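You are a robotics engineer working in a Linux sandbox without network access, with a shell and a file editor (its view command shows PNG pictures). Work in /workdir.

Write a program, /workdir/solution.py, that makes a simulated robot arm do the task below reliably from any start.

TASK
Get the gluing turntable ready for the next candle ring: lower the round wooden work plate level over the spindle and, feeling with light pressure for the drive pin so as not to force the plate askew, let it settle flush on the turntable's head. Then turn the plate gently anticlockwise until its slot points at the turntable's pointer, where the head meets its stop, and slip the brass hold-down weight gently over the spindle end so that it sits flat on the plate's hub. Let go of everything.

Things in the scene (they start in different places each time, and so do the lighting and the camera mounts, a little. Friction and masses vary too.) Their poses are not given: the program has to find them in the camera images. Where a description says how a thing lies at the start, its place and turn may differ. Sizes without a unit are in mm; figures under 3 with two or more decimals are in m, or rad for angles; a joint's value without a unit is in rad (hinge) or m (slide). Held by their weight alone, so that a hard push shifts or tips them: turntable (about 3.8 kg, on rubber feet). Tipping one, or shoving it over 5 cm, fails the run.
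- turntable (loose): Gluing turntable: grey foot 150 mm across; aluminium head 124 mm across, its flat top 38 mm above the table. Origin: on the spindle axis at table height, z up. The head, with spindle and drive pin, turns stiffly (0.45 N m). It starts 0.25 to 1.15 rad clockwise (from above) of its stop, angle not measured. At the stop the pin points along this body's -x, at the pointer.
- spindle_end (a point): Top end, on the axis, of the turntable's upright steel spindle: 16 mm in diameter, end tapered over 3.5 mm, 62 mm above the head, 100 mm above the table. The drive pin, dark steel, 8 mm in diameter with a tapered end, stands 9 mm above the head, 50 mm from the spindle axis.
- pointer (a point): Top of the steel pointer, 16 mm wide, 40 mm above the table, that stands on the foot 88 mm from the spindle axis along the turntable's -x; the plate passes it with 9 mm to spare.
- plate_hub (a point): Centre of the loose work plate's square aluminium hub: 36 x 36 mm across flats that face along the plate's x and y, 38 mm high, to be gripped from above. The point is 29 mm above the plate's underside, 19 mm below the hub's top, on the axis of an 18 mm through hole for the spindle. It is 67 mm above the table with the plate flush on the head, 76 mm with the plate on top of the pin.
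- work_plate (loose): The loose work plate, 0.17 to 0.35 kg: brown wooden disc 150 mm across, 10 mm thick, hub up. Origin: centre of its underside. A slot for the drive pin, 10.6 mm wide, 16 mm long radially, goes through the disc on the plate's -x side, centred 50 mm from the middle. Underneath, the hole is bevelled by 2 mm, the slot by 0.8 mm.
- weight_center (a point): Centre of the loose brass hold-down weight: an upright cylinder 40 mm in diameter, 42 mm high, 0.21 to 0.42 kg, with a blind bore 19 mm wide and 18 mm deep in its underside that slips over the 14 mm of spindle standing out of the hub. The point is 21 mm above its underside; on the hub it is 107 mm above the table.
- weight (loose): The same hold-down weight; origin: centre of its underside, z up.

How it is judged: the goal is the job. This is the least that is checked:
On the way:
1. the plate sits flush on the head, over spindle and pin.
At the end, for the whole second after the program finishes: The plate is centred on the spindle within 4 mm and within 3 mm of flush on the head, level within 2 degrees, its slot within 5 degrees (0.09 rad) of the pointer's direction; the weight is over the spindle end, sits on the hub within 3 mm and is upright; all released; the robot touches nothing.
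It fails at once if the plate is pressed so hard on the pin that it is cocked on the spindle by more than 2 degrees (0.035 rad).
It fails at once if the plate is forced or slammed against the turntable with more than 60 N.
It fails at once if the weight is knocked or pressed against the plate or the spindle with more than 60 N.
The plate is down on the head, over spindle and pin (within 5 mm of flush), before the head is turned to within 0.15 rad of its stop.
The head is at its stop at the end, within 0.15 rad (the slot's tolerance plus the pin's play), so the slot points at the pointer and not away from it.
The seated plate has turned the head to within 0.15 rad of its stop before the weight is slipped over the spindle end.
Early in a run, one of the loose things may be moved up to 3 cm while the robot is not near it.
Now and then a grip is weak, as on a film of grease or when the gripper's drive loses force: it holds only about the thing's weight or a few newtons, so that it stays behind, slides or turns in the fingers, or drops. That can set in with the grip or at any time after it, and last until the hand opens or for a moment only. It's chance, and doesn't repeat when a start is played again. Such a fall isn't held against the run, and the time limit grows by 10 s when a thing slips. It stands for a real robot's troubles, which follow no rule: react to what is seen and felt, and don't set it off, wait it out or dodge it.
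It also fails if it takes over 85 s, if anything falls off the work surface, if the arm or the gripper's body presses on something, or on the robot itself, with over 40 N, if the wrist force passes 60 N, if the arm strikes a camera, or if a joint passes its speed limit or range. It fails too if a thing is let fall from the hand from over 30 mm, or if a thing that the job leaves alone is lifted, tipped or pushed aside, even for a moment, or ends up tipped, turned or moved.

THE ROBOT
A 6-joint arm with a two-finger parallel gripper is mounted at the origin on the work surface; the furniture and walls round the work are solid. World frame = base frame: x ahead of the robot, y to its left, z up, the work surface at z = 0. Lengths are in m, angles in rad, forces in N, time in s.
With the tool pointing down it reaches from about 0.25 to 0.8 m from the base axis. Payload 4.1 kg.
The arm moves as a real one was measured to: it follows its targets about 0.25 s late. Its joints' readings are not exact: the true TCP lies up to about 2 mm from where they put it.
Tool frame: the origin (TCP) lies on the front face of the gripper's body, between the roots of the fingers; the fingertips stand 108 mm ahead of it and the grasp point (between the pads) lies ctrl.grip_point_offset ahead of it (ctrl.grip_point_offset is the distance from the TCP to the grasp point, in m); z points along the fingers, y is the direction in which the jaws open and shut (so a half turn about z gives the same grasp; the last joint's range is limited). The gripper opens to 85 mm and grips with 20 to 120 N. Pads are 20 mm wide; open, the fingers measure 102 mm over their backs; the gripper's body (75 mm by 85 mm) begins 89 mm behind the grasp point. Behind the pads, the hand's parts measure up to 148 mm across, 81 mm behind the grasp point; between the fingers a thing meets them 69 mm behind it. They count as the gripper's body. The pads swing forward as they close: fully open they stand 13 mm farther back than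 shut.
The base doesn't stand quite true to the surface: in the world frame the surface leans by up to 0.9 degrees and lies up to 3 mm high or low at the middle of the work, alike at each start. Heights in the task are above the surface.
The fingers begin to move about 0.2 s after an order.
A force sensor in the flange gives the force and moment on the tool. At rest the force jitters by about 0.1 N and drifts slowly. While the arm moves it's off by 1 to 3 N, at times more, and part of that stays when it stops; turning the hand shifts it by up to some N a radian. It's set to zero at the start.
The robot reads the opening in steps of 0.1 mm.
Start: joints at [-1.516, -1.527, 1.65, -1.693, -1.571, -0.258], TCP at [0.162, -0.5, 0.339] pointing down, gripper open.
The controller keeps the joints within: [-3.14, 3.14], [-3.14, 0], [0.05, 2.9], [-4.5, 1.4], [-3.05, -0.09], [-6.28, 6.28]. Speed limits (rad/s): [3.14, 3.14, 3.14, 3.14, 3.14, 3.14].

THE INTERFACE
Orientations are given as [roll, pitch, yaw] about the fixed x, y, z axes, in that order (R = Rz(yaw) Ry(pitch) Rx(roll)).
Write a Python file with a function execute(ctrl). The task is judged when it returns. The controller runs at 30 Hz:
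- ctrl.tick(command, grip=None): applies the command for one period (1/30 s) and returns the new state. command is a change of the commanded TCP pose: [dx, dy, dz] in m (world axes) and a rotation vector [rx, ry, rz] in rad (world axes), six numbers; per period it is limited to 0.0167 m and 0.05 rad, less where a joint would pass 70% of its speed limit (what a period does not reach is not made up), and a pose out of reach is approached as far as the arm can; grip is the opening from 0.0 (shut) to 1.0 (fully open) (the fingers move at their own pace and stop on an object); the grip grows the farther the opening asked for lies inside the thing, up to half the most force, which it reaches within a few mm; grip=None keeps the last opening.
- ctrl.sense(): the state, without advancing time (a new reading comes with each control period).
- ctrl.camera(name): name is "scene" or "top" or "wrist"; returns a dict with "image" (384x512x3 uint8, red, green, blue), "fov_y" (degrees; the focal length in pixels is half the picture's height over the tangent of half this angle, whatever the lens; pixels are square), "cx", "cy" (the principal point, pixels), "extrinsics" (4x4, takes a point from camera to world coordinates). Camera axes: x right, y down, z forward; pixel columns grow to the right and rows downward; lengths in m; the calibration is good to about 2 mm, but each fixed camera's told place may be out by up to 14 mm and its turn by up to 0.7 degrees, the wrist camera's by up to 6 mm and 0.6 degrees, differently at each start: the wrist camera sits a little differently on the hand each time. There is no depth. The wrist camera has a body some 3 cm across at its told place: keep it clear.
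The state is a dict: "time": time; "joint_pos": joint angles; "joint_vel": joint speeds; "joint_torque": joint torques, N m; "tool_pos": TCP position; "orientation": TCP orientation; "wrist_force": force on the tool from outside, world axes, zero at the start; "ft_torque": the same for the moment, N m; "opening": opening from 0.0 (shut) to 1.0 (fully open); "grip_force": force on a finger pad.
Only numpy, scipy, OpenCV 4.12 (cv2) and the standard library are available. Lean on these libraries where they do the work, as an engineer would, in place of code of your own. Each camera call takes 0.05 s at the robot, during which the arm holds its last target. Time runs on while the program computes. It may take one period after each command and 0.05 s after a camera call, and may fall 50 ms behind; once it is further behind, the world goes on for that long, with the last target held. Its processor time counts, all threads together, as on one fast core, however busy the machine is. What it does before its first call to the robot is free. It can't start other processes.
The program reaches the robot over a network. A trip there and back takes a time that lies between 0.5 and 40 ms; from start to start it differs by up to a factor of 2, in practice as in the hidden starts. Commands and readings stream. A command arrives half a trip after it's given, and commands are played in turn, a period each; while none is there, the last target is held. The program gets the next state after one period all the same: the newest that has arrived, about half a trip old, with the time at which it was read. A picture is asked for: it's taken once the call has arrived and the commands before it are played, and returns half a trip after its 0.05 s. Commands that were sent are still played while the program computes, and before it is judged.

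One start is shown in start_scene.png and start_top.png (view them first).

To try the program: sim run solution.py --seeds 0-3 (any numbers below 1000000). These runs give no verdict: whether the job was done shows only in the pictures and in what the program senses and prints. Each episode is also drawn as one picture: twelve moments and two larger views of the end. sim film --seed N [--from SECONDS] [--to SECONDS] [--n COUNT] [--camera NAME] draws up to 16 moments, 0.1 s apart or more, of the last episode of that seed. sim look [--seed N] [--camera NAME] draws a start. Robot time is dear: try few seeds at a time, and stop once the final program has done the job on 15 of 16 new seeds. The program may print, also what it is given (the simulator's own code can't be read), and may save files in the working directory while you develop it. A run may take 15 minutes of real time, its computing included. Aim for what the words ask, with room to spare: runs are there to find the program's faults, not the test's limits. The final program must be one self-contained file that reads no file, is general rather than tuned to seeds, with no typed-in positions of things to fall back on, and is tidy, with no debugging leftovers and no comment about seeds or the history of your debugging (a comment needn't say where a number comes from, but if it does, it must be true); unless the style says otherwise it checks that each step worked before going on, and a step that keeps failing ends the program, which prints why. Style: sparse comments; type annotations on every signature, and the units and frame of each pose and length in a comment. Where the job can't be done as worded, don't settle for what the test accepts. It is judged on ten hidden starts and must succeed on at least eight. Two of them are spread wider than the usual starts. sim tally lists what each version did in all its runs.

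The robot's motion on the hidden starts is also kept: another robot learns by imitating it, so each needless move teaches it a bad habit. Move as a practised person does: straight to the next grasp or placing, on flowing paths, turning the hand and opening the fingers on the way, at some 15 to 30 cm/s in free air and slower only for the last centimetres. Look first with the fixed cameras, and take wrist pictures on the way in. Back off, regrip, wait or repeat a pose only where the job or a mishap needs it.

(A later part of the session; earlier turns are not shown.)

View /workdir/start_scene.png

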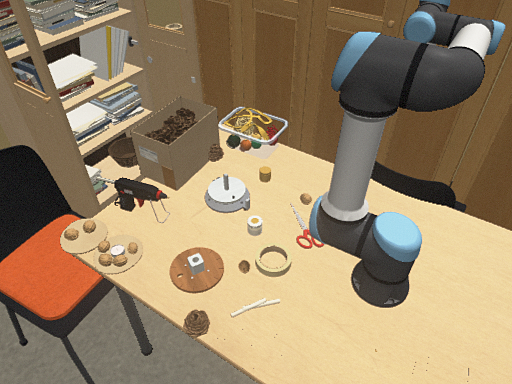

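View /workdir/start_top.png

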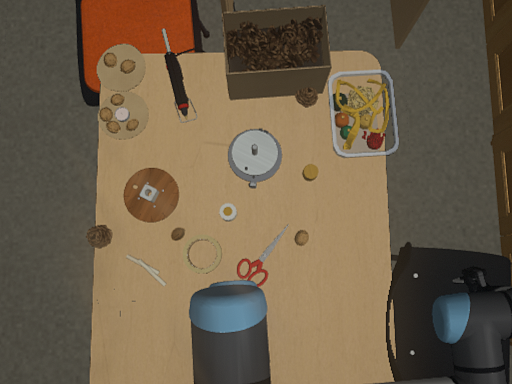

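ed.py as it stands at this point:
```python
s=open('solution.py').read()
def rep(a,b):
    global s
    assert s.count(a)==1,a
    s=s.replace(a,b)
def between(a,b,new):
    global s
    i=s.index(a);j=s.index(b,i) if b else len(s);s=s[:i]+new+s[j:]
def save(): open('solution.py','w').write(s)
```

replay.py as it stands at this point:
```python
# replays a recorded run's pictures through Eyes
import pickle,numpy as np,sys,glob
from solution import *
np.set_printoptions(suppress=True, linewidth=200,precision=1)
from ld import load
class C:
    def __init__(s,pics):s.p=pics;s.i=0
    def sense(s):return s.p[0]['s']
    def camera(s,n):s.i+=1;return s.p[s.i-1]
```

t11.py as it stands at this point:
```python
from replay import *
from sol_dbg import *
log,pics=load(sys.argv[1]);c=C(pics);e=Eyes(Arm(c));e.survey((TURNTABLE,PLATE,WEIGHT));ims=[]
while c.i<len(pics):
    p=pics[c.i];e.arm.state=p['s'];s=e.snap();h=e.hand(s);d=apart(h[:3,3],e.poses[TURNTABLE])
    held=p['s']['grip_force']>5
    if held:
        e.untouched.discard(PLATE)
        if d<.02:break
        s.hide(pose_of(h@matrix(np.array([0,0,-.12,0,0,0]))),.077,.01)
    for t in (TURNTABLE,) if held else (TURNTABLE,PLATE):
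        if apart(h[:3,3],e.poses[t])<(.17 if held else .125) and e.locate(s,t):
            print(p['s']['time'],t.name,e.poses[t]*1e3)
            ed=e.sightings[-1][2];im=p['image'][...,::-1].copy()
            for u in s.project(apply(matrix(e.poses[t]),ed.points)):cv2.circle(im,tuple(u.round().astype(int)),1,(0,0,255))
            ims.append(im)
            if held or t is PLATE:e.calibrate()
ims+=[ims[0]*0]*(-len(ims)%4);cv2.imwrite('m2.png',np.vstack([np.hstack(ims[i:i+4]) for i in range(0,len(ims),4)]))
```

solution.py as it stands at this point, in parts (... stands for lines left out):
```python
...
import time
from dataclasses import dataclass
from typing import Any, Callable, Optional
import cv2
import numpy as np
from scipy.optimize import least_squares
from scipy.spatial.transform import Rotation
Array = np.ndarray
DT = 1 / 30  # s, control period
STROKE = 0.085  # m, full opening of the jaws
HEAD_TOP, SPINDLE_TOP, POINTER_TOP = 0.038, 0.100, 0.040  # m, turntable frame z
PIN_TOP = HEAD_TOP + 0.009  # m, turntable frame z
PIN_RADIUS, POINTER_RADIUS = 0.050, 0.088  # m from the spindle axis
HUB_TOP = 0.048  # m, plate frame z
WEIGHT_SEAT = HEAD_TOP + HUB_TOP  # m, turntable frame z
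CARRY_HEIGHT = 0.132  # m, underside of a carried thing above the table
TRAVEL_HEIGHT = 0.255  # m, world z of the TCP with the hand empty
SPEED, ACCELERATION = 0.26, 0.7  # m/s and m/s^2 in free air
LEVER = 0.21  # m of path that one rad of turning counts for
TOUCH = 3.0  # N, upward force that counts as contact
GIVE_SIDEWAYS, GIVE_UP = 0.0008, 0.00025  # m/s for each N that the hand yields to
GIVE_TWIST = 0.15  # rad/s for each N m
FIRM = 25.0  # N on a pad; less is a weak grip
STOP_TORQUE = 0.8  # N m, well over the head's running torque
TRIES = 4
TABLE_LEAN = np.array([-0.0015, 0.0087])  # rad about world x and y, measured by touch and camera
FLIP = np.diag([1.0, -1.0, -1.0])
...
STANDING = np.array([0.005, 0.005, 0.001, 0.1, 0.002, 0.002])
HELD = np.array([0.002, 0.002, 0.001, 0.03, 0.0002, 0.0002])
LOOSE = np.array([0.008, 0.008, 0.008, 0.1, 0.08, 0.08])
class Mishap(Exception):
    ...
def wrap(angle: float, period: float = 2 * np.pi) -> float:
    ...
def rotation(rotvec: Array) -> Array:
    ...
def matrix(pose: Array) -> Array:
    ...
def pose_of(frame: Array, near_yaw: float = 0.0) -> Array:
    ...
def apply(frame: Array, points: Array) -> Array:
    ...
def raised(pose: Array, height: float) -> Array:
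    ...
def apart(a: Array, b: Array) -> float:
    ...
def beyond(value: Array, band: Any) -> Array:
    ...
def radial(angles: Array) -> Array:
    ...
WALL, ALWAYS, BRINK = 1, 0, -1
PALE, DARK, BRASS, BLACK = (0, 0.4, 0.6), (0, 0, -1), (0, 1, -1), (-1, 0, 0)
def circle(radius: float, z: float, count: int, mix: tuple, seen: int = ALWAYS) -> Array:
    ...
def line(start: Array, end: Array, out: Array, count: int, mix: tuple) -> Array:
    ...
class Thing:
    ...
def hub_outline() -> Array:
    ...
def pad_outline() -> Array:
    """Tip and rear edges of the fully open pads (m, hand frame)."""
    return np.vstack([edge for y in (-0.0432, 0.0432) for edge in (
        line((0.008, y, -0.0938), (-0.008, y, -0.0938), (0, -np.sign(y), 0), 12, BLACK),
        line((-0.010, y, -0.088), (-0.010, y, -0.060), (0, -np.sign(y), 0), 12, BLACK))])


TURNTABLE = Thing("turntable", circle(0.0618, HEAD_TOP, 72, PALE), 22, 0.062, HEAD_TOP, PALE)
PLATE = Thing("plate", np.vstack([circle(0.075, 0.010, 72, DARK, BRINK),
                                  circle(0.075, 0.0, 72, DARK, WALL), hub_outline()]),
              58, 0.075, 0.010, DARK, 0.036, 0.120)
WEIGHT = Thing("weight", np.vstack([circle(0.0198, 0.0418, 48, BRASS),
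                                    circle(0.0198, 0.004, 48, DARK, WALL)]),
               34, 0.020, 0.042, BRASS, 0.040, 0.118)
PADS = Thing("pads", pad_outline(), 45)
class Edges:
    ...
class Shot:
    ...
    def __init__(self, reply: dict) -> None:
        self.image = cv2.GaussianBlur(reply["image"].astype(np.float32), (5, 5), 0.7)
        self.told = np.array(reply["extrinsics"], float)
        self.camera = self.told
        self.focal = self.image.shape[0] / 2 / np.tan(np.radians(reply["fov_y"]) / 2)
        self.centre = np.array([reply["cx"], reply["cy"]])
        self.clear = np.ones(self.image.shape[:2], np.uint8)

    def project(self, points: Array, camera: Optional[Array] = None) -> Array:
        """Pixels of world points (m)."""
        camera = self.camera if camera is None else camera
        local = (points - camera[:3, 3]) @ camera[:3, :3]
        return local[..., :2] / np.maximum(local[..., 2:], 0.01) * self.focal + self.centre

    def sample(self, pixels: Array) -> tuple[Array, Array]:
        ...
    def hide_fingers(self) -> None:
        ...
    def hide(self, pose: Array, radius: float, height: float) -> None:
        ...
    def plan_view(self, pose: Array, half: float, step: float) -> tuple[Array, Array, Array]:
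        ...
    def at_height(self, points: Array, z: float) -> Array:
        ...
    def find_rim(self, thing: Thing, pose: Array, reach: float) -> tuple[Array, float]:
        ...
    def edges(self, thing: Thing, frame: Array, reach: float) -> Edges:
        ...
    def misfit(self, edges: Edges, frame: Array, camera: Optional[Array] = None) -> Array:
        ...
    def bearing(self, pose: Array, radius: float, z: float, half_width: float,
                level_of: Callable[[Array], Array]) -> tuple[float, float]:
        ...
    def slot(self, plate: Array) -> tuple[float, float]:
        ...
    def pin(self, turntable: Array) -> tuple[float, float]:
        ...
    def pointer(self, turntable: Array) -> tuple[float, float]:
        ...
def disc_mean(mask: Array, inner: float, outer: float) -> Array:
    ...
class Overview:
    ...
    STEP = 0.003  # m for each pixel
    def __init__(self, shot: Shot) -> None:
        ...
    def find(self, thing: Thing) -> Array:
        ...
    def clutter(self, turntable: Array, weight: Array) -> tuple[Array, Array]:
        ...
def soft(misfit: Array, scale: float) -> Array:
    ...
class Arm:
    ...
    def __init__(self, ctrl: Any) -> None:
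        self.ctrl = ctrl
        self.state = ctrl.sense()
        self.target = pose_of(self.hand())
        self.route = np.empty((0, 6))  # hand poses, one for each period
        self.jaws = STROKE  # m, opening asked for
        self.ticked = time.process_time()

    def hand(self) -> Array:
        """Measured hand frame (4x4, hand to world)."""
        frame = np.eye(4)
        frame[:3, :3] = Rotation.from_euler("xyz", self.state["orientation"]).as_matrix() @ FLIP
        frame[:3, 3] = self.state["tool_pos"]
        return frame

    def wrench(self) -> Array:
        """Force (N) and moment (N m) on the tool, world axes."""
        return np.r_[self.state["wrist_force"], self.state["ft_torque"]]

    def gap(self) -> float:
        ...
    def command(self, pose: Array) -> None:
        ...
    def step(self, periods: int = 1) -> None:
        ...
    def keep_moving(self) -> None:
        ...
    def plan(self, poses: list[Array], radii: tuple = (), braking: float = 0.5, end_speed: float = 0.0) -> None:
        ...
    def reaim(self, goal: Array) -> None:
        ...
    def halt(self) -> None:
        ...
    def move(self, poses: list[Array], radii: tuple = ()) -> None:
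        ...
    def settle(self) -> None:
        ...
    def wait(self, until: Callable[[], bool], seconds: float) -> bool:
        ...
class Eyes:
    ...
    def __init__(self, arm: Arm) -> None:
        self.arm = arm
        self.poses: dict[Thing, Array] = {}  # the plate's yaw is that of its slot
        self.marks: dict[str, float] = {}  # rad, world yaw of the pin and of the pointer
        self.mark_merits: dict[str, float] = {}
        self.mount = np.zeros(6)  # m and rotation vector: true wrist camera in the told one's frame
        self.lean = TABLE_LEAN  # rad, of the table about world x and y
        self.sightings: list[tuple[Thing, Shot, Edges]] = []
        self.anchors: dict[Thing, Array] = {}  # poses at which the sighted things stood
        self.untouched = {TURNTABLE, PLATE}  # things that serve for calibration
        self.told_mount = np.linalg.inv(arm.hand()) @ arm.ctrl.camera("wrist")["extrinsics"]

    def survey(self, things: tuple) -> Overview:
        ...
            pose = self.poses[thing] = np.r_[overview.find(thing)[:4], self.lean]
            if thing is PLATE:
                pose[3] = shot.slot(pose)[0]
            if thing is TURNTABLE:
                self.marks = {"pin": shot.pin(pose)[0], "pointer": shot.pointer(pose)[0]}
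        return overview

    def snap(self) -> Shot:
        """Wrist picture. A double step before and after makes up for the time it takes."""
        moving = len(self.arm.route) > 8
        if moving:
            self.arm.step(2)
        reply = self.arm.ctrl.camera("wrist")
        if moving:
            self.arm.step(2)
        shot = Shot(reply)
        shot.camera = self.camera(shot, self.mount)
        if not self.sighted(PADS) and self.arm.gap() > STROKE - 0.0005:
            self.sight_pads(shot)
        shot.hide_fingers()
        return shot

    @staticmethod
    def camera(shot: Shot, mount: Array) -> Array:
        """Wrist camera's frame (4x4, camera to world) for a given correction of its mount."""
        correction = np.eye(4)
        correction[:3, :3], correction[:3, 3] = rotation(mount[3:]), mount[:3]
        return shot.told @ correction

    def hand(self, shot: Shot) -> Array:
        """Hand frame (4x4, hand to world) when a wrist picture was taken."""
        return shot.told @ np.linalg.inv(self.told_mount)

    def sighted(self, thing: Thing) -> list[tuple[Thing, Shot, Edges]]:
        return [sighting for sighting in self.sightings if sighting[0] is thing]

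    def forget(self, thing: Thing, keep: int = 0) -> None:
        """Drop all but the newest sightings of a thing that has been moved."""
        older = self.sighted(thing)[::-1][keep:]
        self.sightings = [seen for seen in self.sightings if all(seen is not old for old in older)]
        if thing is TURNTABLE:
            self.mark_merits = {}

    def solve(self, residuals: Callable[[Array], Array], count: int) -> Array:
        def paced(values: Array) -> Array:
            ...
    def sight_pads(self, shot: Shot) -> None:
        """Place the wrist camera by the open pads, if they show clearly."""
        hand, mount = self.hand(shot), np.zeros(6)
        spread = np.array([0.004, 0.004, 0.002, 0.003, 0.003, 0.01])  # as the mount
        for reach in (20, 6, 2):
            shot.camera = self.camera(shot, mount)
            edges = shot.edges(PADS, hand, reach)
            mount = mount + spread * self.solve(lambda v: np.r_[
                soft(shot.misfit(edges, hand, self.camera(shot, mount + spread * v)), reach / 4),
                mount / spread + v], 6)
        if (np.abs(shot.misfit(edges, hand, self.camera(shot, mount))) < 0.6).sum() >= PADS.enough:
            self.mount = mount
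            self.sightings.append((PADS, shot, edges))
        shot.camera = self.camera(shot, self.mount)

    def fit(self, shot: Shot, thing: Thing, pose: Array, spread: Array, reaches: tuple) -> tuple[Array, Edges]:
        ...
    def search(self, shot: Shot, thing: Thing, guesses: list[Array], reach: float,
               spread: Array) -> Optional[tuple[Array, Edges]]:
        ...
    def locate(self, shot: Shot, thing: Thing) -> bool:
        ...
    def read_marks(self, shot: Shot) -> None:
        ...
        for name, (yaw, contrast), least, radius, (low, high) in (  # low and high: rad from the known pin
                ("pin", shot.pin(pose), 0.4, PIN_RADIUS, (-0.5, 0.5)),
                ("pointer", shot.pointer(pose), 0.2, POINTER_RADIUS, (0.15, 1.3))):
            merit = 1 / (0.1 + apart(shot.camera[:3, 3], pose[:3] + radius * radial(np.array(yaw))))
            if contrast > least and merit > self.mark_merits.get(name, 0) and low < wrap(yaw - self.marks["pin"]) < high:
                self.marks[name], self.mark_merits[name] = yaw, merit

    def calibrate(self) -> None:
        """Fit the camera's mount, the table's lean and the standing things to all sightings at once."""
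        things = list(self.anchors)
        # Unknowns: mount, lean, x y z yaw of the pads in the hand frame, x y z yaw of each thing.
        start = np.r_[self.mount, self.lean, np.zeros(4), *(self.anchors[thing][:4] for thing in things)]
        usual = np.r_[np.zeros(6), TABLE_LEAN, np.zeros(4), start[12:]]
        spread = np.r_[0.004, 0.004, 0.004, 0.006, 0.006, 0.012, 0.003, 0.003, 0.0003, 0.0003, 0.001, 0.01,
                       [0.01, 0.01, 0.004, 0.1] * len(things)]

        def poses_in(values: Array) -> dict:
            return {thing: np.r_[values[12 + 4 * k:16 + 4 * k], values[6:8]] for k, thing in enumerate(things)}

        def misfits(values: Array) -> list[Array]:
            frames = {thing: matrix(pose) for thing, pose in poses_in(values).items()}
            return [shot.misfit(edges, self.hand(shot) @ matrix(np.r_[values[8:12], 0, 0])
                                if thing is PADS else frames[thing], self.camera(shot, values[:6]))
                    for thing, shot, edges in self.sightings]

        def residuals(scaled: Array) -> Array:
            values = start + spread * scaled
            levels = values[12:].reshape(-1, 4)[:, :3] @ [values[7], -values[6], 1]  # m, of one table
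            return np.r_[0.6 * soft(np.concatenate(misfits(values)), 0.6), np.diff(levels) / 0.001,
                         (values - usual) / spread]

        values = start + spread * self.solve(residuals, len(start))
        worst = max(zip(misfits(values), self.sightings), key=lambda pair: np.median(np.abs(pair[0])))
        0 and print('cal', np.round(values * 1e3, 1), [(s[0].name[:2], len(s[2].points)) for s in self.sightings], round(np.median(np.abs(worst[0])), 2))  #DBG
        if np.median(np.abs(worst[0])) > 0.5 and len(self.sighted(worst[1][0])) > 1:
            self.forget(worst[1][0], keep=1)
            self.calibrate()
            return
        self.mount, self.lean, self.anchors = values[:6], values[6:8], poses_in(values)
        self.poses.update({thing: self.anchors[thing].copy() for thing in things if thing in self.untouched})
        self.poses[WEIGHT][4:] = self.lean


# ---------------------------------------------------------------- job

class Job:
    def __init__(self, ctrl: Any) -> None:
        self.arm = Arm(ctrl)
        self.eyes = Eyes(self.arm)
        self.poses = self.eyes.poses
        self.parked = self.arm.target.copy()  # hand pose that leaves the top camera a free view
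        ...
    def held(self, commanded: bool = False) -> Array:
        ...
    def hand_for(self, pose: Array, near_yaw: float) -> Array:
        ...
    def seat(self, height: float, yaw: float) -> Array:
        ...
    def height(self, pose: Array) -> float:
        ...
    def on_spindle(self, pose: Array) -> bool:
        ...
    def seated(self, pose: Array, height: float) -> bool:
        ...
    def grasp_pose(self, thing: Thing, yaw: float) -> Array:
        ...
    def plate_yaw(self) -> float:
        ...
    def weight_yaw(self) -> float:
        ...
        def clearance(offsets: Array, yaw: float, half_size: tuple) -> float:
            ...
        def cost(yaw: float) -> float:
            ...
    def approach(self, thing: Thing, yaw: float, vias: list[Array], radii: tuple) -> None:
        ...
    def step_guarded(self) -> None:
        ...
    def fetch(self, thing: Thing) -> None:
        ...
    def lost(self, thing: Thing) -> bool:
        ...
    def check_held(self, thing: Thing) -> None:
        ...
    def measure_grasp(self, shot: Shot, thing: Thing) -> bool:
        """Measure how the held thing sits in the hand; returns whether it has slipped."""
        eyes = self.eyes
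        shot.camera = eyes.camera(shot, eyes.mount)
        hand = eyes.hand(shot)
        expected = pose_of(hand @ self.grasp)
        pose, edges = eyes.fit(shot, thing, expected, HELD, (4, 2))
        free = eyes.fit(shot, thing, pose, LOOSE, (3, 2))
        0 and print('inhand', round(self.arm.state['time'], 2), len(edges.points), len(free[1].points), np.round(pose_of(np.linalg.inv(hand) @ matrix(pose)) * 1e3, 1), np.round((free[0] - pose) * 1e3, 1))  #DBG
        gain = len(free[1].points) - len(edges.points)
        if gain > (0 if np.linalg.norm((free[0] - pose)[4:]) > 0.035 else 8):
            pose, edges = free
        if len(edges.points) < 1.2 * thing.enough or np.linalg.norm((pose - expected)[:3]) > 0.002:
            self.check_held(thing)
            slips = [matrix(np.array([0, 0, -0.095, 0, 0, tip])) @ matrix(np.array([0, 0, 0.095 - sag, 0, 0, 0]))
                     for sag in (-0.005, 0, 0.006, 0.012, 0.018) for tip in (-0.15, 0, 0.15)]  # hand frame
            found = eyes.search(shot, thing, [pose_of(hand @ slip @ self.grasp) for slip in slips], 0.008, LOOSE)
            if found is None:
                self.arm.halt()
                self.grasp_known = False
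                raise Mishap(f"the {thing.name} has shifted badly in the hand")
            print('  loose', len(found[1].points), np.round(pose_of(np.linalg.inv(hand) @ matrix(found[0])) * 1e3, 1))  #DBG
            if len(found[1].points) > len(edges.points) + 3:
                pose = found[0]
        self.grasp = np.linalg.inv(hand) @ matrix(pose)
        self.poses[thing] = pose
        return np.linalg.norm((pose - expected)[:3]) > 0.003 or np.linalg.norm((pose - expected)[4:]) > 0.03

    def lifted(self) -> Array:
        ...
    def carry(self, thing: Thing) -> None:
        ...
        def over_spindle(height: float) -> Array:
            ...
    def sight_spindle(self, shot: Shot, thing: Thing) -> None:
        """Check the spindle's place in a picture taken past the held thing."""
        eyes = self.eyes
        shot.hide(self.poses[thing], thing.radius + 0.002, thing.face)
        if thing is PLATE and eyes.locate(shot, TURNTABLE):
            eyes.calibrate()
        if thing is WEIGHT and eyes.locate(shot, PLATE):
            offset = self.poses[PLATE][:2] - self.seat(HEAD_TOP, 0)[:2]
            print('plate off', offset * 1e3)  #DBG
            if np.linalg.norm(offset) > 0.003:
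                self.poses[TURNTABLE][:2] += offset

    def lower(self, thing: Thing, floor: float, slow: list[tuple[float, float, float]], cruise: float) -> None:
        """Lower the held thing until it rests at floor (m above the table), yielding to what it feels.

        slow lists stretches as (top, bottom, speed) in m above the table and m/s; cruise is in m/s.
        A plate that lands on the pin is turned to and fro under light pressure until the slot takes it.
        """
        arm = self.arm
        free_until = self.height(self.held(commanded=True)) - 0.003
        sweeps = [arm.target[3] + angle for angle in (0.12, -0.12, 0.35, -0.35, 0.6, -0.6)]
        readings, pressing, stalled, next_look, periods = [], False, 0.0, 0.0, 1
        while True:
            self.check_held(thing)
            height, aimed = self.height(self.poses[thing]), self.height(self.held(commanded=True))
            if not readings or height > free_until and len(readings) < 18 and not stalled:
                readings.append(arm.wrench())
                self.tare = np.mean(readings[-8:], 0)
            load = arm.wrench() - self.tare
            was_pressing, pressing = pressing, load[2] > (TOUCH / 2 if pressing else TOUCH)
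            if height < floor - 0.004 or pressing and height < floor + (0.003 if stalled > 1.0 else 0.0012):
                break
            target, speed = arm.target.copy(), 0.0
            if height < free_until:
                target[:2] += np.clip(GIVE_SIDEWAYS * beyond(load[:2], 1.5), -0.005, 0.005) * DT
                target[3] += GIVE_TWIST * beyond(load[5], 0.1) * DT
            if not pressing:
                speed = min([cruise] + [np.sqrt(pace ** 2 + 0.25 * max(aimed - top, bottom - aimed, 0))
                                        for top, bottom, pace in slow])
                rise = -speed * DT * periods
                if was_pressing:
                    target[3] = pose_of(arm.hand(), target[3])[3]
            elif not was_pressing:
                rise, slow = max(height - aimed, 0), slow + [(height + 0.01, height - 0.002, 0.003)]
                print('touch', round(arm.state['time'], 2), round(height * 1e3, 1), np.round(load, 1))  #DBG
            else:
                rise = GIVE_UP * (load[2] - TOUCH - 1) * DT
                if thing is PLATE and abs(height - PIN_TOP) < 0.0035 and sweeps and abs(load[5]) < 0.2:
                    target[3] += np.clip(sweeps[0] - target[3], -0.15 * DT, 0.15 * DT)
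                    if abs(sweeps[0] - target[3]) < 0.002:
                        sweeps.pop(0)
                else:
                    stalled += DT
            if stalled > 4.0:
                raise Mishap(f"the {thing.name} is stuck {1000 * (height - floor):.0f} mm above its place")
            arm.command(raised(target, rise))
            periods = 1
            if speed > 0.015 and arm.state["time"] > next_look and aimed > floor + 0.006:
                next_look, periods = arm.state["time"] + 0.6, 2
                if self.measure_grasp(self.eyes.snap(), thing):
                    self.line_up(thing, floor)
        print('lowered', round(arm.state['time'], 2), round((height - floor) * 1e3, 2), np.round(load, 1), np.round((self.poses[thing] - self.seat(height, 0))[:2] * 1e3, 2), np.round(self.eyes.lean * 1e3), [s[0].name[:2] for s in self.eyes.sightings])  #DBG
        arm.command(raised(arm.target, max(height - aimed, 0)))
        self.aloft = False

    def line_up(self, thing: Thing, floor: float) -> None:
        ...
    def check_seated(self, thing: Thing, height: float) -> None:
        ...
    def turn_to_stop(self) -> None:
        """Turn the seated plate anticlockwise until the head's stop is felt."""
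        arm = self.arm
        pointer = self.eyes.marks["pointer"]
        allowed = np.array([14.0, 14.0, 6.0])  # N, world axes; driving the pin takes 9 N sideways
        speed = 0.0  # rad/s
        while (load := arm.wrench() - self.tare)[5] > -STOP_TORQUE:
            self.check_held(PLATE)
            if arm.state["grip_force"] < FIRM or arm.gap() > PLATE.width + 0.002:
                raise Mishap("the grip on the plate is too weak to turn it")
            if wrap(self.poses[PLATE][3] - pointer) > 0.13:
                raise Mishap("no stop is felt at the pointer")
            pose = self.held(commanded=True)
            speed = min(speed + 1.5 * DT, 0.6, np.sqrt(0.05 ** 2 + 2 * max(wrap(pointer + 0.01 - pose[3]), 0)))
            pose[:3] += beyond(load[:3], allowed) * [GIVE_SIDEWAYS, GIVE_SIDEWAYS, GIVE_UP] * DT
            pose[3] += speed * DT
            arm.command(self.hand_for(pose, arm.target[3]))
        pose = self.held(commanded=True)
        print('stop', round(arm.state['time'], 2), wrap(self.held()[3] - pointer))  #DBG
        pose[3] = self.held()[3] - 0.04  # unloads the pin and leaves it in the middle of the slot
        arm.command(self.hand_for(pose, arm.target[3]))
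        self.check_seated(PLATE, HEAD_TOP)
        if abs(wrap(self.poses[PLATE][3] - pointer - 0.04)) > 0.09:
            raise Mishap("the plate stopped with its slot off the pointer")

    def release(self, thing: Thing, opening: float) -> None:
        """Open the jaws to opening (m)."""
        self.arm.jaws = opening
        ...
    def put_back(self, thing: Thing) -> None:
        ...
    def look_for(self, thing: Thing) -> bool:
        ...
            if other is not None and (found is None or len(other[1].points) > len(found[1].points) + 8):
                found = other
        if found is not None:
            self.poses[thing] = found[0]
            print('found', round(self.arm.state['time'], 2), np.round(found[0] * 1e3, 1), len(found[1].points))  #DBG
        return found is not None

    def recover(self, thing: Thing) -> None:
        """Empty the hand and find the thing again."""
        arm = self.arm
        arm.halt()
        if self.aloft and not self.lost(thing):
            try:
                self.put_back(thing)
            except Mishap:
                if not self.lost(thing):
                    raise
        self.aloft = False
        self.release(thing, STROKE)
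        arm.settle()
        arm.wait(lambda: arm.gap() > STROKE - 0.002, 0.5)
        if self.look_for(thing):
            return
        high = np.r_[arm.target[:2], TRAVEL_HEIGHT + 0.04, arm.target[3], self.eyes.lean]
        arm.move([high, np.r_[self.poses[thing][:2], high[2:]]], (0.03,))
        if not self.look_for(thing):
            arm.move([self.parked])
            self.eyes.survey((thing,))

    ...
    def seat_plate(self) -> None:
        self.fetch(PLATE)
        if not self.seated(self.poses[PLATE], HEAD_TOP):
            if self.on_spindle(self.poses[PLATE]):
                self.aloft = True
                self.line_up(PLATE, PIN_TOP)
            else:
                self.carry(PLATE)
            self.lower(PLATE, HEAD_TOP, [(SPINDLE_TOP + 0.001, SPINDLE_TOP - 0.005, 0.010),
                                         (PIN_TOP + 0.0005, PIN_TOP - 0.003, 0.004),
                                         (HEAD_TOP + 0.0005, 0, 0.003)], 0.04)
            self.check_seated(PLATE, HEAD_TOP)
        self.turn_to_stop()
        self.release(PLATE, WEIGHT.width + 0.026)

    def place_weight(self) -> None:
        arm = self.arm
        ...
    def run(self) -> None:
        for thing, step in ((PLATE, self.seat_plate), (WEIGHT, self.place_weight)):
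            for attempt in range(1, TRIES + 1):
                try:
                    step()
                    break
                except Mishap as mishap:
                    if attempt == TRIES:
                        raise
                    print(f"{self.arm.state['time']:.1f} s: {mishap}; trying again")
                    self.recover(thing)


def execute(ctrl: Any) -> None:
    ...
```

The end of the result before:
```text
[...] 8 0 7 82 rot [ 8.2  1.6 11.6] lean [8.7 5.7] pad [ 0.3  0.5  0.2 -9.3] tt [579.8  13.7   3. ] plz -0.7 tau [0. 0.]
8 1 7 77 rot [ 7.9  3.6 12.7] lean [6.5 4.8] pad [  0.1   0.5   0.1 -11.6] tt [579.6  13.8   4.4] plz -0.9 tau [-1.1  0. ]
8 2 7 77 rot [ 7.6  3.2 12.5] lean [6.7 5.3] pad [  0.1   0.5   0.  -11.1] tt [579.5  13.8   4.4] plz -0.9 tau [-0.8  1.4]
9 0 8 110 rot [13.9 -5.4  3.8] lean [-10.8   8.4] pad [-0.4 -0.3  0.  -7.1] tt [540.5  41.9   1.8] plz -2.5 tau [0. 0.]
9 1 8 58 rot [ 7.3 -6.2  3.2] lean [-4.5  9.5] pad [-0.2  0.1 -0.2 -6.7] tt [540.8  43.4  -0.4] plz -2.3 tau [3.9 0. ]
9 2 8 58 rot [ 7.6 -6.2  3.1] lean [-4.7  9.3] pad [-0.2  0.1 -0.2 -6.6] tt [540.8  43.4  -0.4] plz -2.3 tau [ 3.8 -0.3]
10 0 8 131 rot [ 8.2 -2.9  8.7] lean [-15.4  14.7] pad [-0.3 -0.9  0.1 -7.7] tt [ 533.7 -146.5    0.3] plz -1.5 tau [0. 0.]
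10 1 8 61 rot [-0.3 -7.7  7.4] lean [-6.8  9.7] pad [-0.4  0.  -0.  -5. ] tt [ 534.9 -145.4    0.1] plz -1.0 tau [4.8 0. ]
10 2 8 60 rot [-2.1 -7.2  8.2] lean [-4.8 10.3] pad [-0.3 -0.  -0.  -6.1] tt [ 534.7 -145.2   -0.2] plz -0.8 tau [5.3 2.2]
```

```bash
cd /workdir; python3 - <<'E'
from ed import *
rep("0.040, 0.118)","0.040, 0.115)")
rep('''        self.camera = self.told
''','''        self.camera = self.told
        self.velocity = np.zeros(6)  # m/s and rad/s of the camera, world axes
''')
rep('''    def project(self,''','''    def earlier(self, delay: float) -> Array:
        """Told frame (4x4, camera to world) as it was delay (s) before."""
        frame = self.told.copy()
        frame[:3, :3] = rotation(-delay * self.velocity[3:]) @ frame[:3, :3]
        frame[:3, 3] -= delay * self.velocity[:3]
        return frame

    def project(self,''')
rep('''    def hand(self) -> Array:
        """Measured hand frame (4x4, hand to world)."""
        frame = np.eye(4)
        frame[:3, :3] = Rotation.from_euler("xyz", self.state["orientation"]).as_matrix() @ FLIP
        frame[:3, 3] = self.state["tool_pos"]
''','''    def hand(self, state: Optional[dict] = None) -> Array:
        """Measured hand frame (4x4, hand to world), now or in the given state."""
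        state = state or self.state
        frame = np.eye(4)
        frame[:3, :3] = Rotation.from_euler("xyz", state["orientation"]).as_matrix() @ FLIP
        frame[:3, 3] = state["tool_pos"]
''')
rep('''        self.lean = TABLE_LEAN''','''        self.delay = PICTURE_DELAY  # s, of a wrist picture behind its told pose
        self.lean = TABLE_LEAN''')
rep('''TRIES = 4
''','''TRIES = 4
PICTURE_DELAY = 0.002  # s, first guess
''')
between("    def snap(self)","    def sighted",'''    def snap(self) -> Shot:
        """Wrist picture. A double step before and after makes up for the time it takes."""
        arm = self.arm
        before, moving = arm.state, len(arm.route) > 8
        if moving:
            arm.step(2)
        reply, after = arm.ctrl.camera("wrist"), arm.ctrl.sense()
        if moving:
            arm.step(2)
        shot = Shot(reply)
        first, second = (arm.hand(state) @ self.told_mount for state in (before, after))
        turn = Rotation.from_matrix(second[:3, :3] @ first[:3, :3].T).as_rotvec()
        shot.velocity = np.r_[second[:3, 3] - first[:3, 3], turn] / max(after["time"] - before["time"], DT)
        if not self.sighted(PADS) and arm.gap() > STROKE - 0.0005:
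            self.sight_pads(shot)
        shot.camera = self.camera(shot, self.mount, self.delay)
        shot.hide_fingers()
        return shot

    @staticmethod
    def camera(shot: Shot, mount: Array, delay: float = 0.0) -> Array:
        """Wrist camera's frame (4x4, camera to world) for a correction of its mount and a delay (s)."""
        correction = np.eye(4)
        correction[:3, :3], correction[:3, 3] = rotation(mount[3:]), mount[:3]
        return shot.earlier(delay) @ correction

    def hand(self, shot: Shot, delay: float = 0.0) -> Array:
        """Hand frame (4x4, hand to world) of a wrist picture, delay (s) before its told pose."""
        return shot.earlier(delay) @ np.linalg.inv(self.told_mount)

''')
rep('''            self.sightings.append((PADS, shot, edges))
        shot.camera = self.camera(shot, self.mount)
''','''            self.sightings.append((PADS, shot, edges))
''')
between("    def calibrate(self)","# ---------------------------------------------------------------- job",'''    def calibrate(self) -> None:
        """Fit the wrist camera, the table's lean and the standing things to all sightings at once."""
        things = list(self.anchors)
        # Unknowns: mount, delay, lean, x y z yaw of the pads (hand frame), x y z yaw of each thing.
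        places = np.concatenate([self.anchors[thing][:4] for thing in things])
        start = np.r_[self.mount, self.delay, self.lean, np.zeros(4), places]
        usual = np.r_[np.zeros(6), PICTURE_DELAY, TABLE_LEAN, np.zeros(4), places]
        spread = np.r_[0.004, 0.004, 0.004, 0.006, 0.006, 0.012, 0.003, 0.003, 0.003,
                       0.0003, 0.0003, 0.001, 0.01, [0.01, 0.01, 0.004, 0.1] * len(things)]

        def poses_in(values: Array) -> dict[Thing, Array]:
            return {thing: np.r_[place, values[7:9]] for thing, place in zip(things, values[13:].reshape(-1, 4))}

        def misfits(values: Array) -> list[Array]:
            frames = {thing: matrix(pose) for thing, pose in poses_in(values).items()}
            pads = matrix(np.r_[values[9:13], 0, 0])
            return [shot.misfit(edges, self.hand(shot, values[6]) @ pads if thing is PADS else frames[thing],
                                self.camera(shot, values[:6], values[6]))
                    for thing, shot, edges in self.sightings]

        def residuals(scaled: Array) -> Array:
            values = start + spread * scaled
            levels = values[13:].reshape(-1, 4)[:, :3] @ [values[8], -values[7], 1]  # m; there is one table
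            return np.r_[0.6 * soft(np.concatenate(misfits(values)), 0.6), np.diff(levels) / 0.001,
                         (values - usual) / spread]

        values = start + spread * self.solve(residuals, len(start))
        errors = [np.median(np.abs(misfit)) for misfit in misfits(values)]  # px
        suspect = self.sightings[int(np.argmax(errors))][0]
        0 and print('cal', np.round(values * 1e3, 1), [(s[0].name[:2], len(s[2].points)) for s in self.sightings], np.round(errors, 2).tolist())  #DBG
        if max(errors) > 0.7 and len(self.sighted(suspect)) > 1:
            self.forget(suspect, keep=1)
            self.calibrate()
            return
        self.mount, self.delay, self.lean, self.anchors = values[:6], values[6], values[7:9], poses_in(values)
        self.poses.update({thing: self.anchors[thing].copy() for thing in things if thing in self.untouched})


''')
rep('''        shot.camera = eyes.camera(shot, eyes.mount)
        hand = eyes.hand(shot)
''','''        hand = eyes.hand(shot, eyes.delay)
''')
rep("np.linalg.norm(offset) > 0.003","np.linalg.norm(offset) > 0.004")
rep("GIVE_SIDEWAYS * beyond(load[:2], 1.5)","GIVE_SIDEWAYS * beyond(load[:2], 0.6 if pressing else 1.5)")
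rep('''                rise = GIVE_UP * (load[2] - TOUCH - 1) * DT
                if thing is PLATE and abs(height - PIN_TOP) < 0.0035 and sweeps and abs(load[5]) < 0.2:''','''                on_pin = thing is PLATE and abs(height - PIN_TOP) < 0.0035
                rise = GIVE_UP * (load[2] - TOUCH - (1 if on_pin else 4)) * DT
                if on_pin and sweeps and abs(load[5]) < 0.2:''')
rep("if stalled > 4.0:","if stalled > 5.0:")
rep('''            self.check_seated(PLATE, HEAD_TOP)
        self.turn_to_stop()
        self.release(PLATE, WEIGHT.width + 0.026)
''','''            self.check_seated(PLATE, HEAD_TOP)
            self.poses[TURNTABLE][:3] += self.held()[:3] - self.seat(HEAD_TOP, 0)[:3]
        self.turn_to_stop()
        self.release(PLATE, WEIGHT.width + 0.026)
        self.poses[WEIGHT][2] -= self.height(self.poses[WEIGHT])
        self.poses[WEIGHT][4:] = self.eyes.lean
''')
rep('''    def recover(self, thing: Thing) -> None:
        """Empty the hand and find the thing again."""
''','''    def empty_hand(self, thing: Thing) -> None:
''')
rep('''        arm.wait(lambda: arm.gap() > STROKE - 0.002, 0.5)
''','''        arm.wait(lambda: arm.gap() > STROKE - 0.002, 0.5)

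    def find_again(self, thing: Thing) -> None:
        """Look from here, then from higher up, then with the top camera."""
        arm = self.arm
''')
rep('''                    if attempt == TRIES:
                        raise
                    print(f"{self.arm.state['time']:.1f} s: {mishap}; trying again")
                    self.recover(thing)''','''                    print(f"{self.arm.state['time']:.1f} s, try {attempt}: {mishap}")
                    self.empty_hand(thing)
                    if attempt == TRIES:
                        raise
                    self.find_again(thing)''')
rep("np.round(self.eyes.lean * 1e3), [s","np.round(self.eyes.lean * 1e3), round(self.eyes.delay * 1e3, 1), [s")
save()
E
cat > t11.py <<'E'
from replay import *
from sol_dbg import *
class C2(C):
    def sense(s):return s.p[max(s.i-1,0)]['s']
for k in sys.argv[1:]:
  log,pics=load(k);c=C2(pics);e=Eyes(Arm(c));e.survey((TURNTABLE,PLATE,WEIGHT));print('run',k)
  while c.i<len(pics):
    p=pics[c.i];e.arm.state=log[p['i']-2];s=e.snap();h=e.hand(s);d=apart(h[:3,3],e.poses[TURNTABLE])
    held=p['s']['grip_force']>5
    if held:
        e.untouched.discard(PLATE)
        if d<.02:break
        s.hide(pose_of(h@matrix(np.array([0,0,-.12,0,0,0]))),.077,.01)
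    for t in (TURNTABLE,) if held else (TURNTABLE,PLATE):
        if apart(h[:3,3],e.poses[t])<(.17 if held else .125) and e.locate(s,t):
            if held or t is PLATE:e.calibrate()
E
for r in 0.0618 0.0621; do sed "s/0 and print('cal'/print('cal'/; s/0.0618/$r/" solution.py > sol_dbg.py; python3 t11.py 0 1 2 3 4 6 7 8 9 10 | grep -B1 -E '^run|$^' | grep -v '^--' | cut -c1-260; python3 t11.py 10 | tail -1; done
```

```text
run 0
cal [    5.2    -1.3    -2.2     4.8    -1.9    11.8     1.3    -0.3    10.1    -0.2     0.1    -0.1    -5.5   587.7   -43.2    -1.9   -24.5   456.9   164.     -1.5 -2464.4] [('pa', 48), ('tu', 72), ('tu', 55), ('pl', 117), ('pl', 116), ('tu', 35), ('tu', 41)]
run 1
cal [  -0.5    5.4   -3.2    3.6   -1.9    4.5    1.6   -2.5   10.1   -0.    -0.1   -0.3   -6.1  541.  -133.7   -2.   -14.4  521.   159.    -3.  1195.1] [('pa', 48), ('tu', 60), ('tu', 71), ('pl', 95), ('pl', 114), ('tu', 27), ('tu', 29)] [0.1, 0.13, 0.14, 0.3
run 2
cal [   0.2   -3.    -4.1    4.7   -3.9    4.8    4.1   -4.7    8.    -0.1    0.1   -0.2  -10.1  598.6   18.5   -1.     1.7  482.1  247.5   -2.1 2839.6] [('pa', 48), ('tu', 69), ('tu', 72), ('pl', 83), ('pl', 117), ('tu', 38), ('tu', 38)] [0.13, 0.19, 0.22, 0.
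run 3
cal [  -0.6   -0.4    1.8    4.2   -0.6   12.6    1.4   -1.1   10.5   -0.1   -0.2    0.1   -6.6  552.   -37.8   -1.   -71.5  500.   153.5   -1.9 1241.2] [('tu', 60), ('pa', 48), ('tu', 69), ('pl', 115), ('pl', 114), ('tu', 30), ('tu', 27), ('tu', 35)] [0.23, 0
run 4
cal [  3.8   0.6  -0.9   7.1  -7.1  12.6   0.8  -1.8   8.7   0.   -0.1  -0.1  -4.3 596.5 -97.8  -1.7 -32.8 487.9 130.   -2.3 374.3] [('pa', 48), ('tu', 54), ('tu', 64), ('pl', 115), ('pl', 116), ('tu', 46), ('tu', 38), ('tu', 29)] [0.09, 0.16, 0.17, 0.23, 0.15
run 6
cal [    1.2     3.3    -6.3     4.7    -2.8    14.1     1.4    -1.7     9.7    -0.2     0.1    -0.4    -6.1   562.4  -117.4    -1.9     1.1   514.2   179.8    -2.3 -3044.9] [('pa', 48), ('tu', 58), ('tu', 72), ('pl', 117), ('pl', 118), ('pl', 114), ('tu', 42)
run 7
cal [   0.3    0.7    0.3    5.7    2.    11.2    1.2   -1.9    8.7    0.     0.    -0.    -7.8  585.1 -102.    -1.9   21.5  469.4  275.4   -1.8 2213.5] [('pa', 48), ('tu', 65), ('tu', 72), ('pl', 113), ('pl', 116), ('tu', 34), ('tu', 32)] [0.1, 0.17, 0.15, 0.
run 8
cal [    0.2     0.3    -0.4     4.6     1.3    13.9     0.7     3.1     8.6     0.1     0.2     0.    -10.3   578.8    11.8    -1.7   121.3   417.2   226.3    -0.8 -2493. ] [('pa', 48), ('tu', 72), ('pl', 118), ('pl', 118), ('pl', 96), ('tu', 57), ('tu', 43)]
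run 9
cal [    3.5    -0.7    -1.4     5.7    -6.      3.2     4.3    -3.5     9.7    -0.1     0.     -0.1    -5.9   540.7    43.6    -1.    -13.5   489.    254.2    -2.1 -2744.8] [('pa', 48), ('tu', 62), ('tu', 72), ('pl', 113), ('pl', 118), ('pl', 111), ('tu', 33)
run 10
cal [   -0.4    -0.1    -1.1    -1.     -7.3     7.3     4.8    -4.4     9.5    -0.2    -0.     -0.1    -4.3   534.9  -145.5    -0.2   -60.4   404.6   300.8    -1.  -3108.5] [('pa', 48), ('tu', 65), ('tu', 72), ('pl', 86), ('pl', 117), ('pl', 118), ('tu', 37), ('tu', 32)] [0.12, 0.21, 0.21, 0.38, 0.19, 0.15, 0.17, 0.25]
run 0
cal [    5.1    -1.3    -2.3     4.5    -1.1    12.9     1.4    -0.2    11.2    -0.2     0.1    -0.     -6.7   587.6   -43.2    -2.8   -33.5   456.7   164.     -1.4 -2465.9] [('pa', 48), ('tu', 72), ('tu', 55), ('pl', 117), ('pl', 116), ('tu', 35), ('tu', 41)]
run 1
cal [  -0.4    5.3   -3.3    3.2   -2.6    3.8    2.2   -2.5   10.8    0.1   -0.1   -0.2   -5.1  541.1 -133.7   -2.5  -44.4  521.1  158.9   -3.  1191.1] [('pa', 48), ('tu', 60), ('tu', 72), ('pl', 95), ('pl', 111), ('tu', 26), ('tu', 29)] [0.1, 0.21, 0.21, 0.2
run 2
cal [   0.1   -3.    -4.1    5.7   -3.6    5.5    4.    -4.5    7.5    0.     0.2   -0.2  -11.   598.9   18.3   -1.1   -1.2  482.3  247.4   -2.2 2838.9] [('pa', 48), ('tu', 70), ('tu', 72), ('pl', 83), ('pl', 117), ('tu', 38), ('tu', 38)] [0.13, 0.23, 0.23, 0.
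run 3
cal [  -0.5   -0.9    1.8    2.3   -3.1    7.4    1.5   -0.5    8.5    0.    -0.     0.2   -0.9  552.8  -37.    -2.1  -52.   500.4  153.3   -1.9 1246.6] [('pa', 48), ('pl', 115), ('pl', 114), ('tu', 35)] [0.08, 0.22, 0.14, 0.21]
run 4
cal [  3.6   0.4  -0.9   6.7  -6.1  12.4   0.9  -1.6   9.3   0.1  -0.2  -0.1  -4.6 596.3 -97.8  -1.9  56.7 487.7 130.1  -2.2 376.3] [('pa', 48), ('tu', 53), ('tu', 65), ('pl', 115), ('pl', 116), ('tu', 46), ('tu', 38), ('tu', 29)] [0.1, 0.15, 0.16, 0.23, 0.14,
run 6
cal [    1.2     3.1    -6.3     4.3    -2.8    14.2     1.9    -0.7    10.1    -0.1     0.1    -0.4    -6.3   562.6  -117.4    -3.    -92.    514.2   179.8    -2.3 -3044.9] [('pa', 48), ('tu', 59), ('tu', 72), ('pl', 117), ('pl', 118), ('pl', 114), ('tu', 42)
run 7
cal [   0.2    0.6    0.3    5.6    2.6   10.7    2.1   -1.1    9.2    0.     0.    -0.    -7.7  585.1 -102.    -2.9   36.6  469.4  275.4   -1.8 2214.3] [('pa', 48), ('tu', 64), ('tu', 72), ('pl', 113), ('pl', 116), ('tu', 35), ('tu', 32)] [0.1, 0.27, 0.23, 0.
run 8
cal [    0.4     0.2    -0.4     4.9     0.5    13.4     1.      4.2     9.1     0.1     0.2    -0.     -9.4   578.9    11.7    -2.8   176.2   417.3   226.4    -0.8 -2493.1] [('pa', 48), ('tu', 72), ('pl', 118), ('pl', 117), ('pl', 96), ('tu', 56), ('tu', 42)]
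run 9
cal [    3.4    -0.6    -1.4     6.7    -6.4     2.9     4.2    -3.5     9.1    -0.      0.2    -0.1    -5.8   541.     43.5    -0.9     7.8   489.2   254.1    -2.2 -2744.5] [('pa', 48), ('tu', 61), ('tu', 72), ('pl', 113), ('pl', 118), ('pl', 111), ('tu', 32)
run 10
cal [   -0.5    -0.2    -1.1    -0.5    -7.4     6.8     4.8    -4.4     9.3    -0.1     0.     -0.1    -3.9   535.   -145.6    -0.3  -127.5   404.6   300.7    -1.  -3109.2] [('pa', 48), ('tu', 65), ('tu', 72), ('pl', 86), ('pl', 116), ('pl', 118), ('tu', 36), ('tu', 32)] [0.11, 0.18, 0.18, 0.38, 0.2, 0.16, 0.61, 0.54]
```

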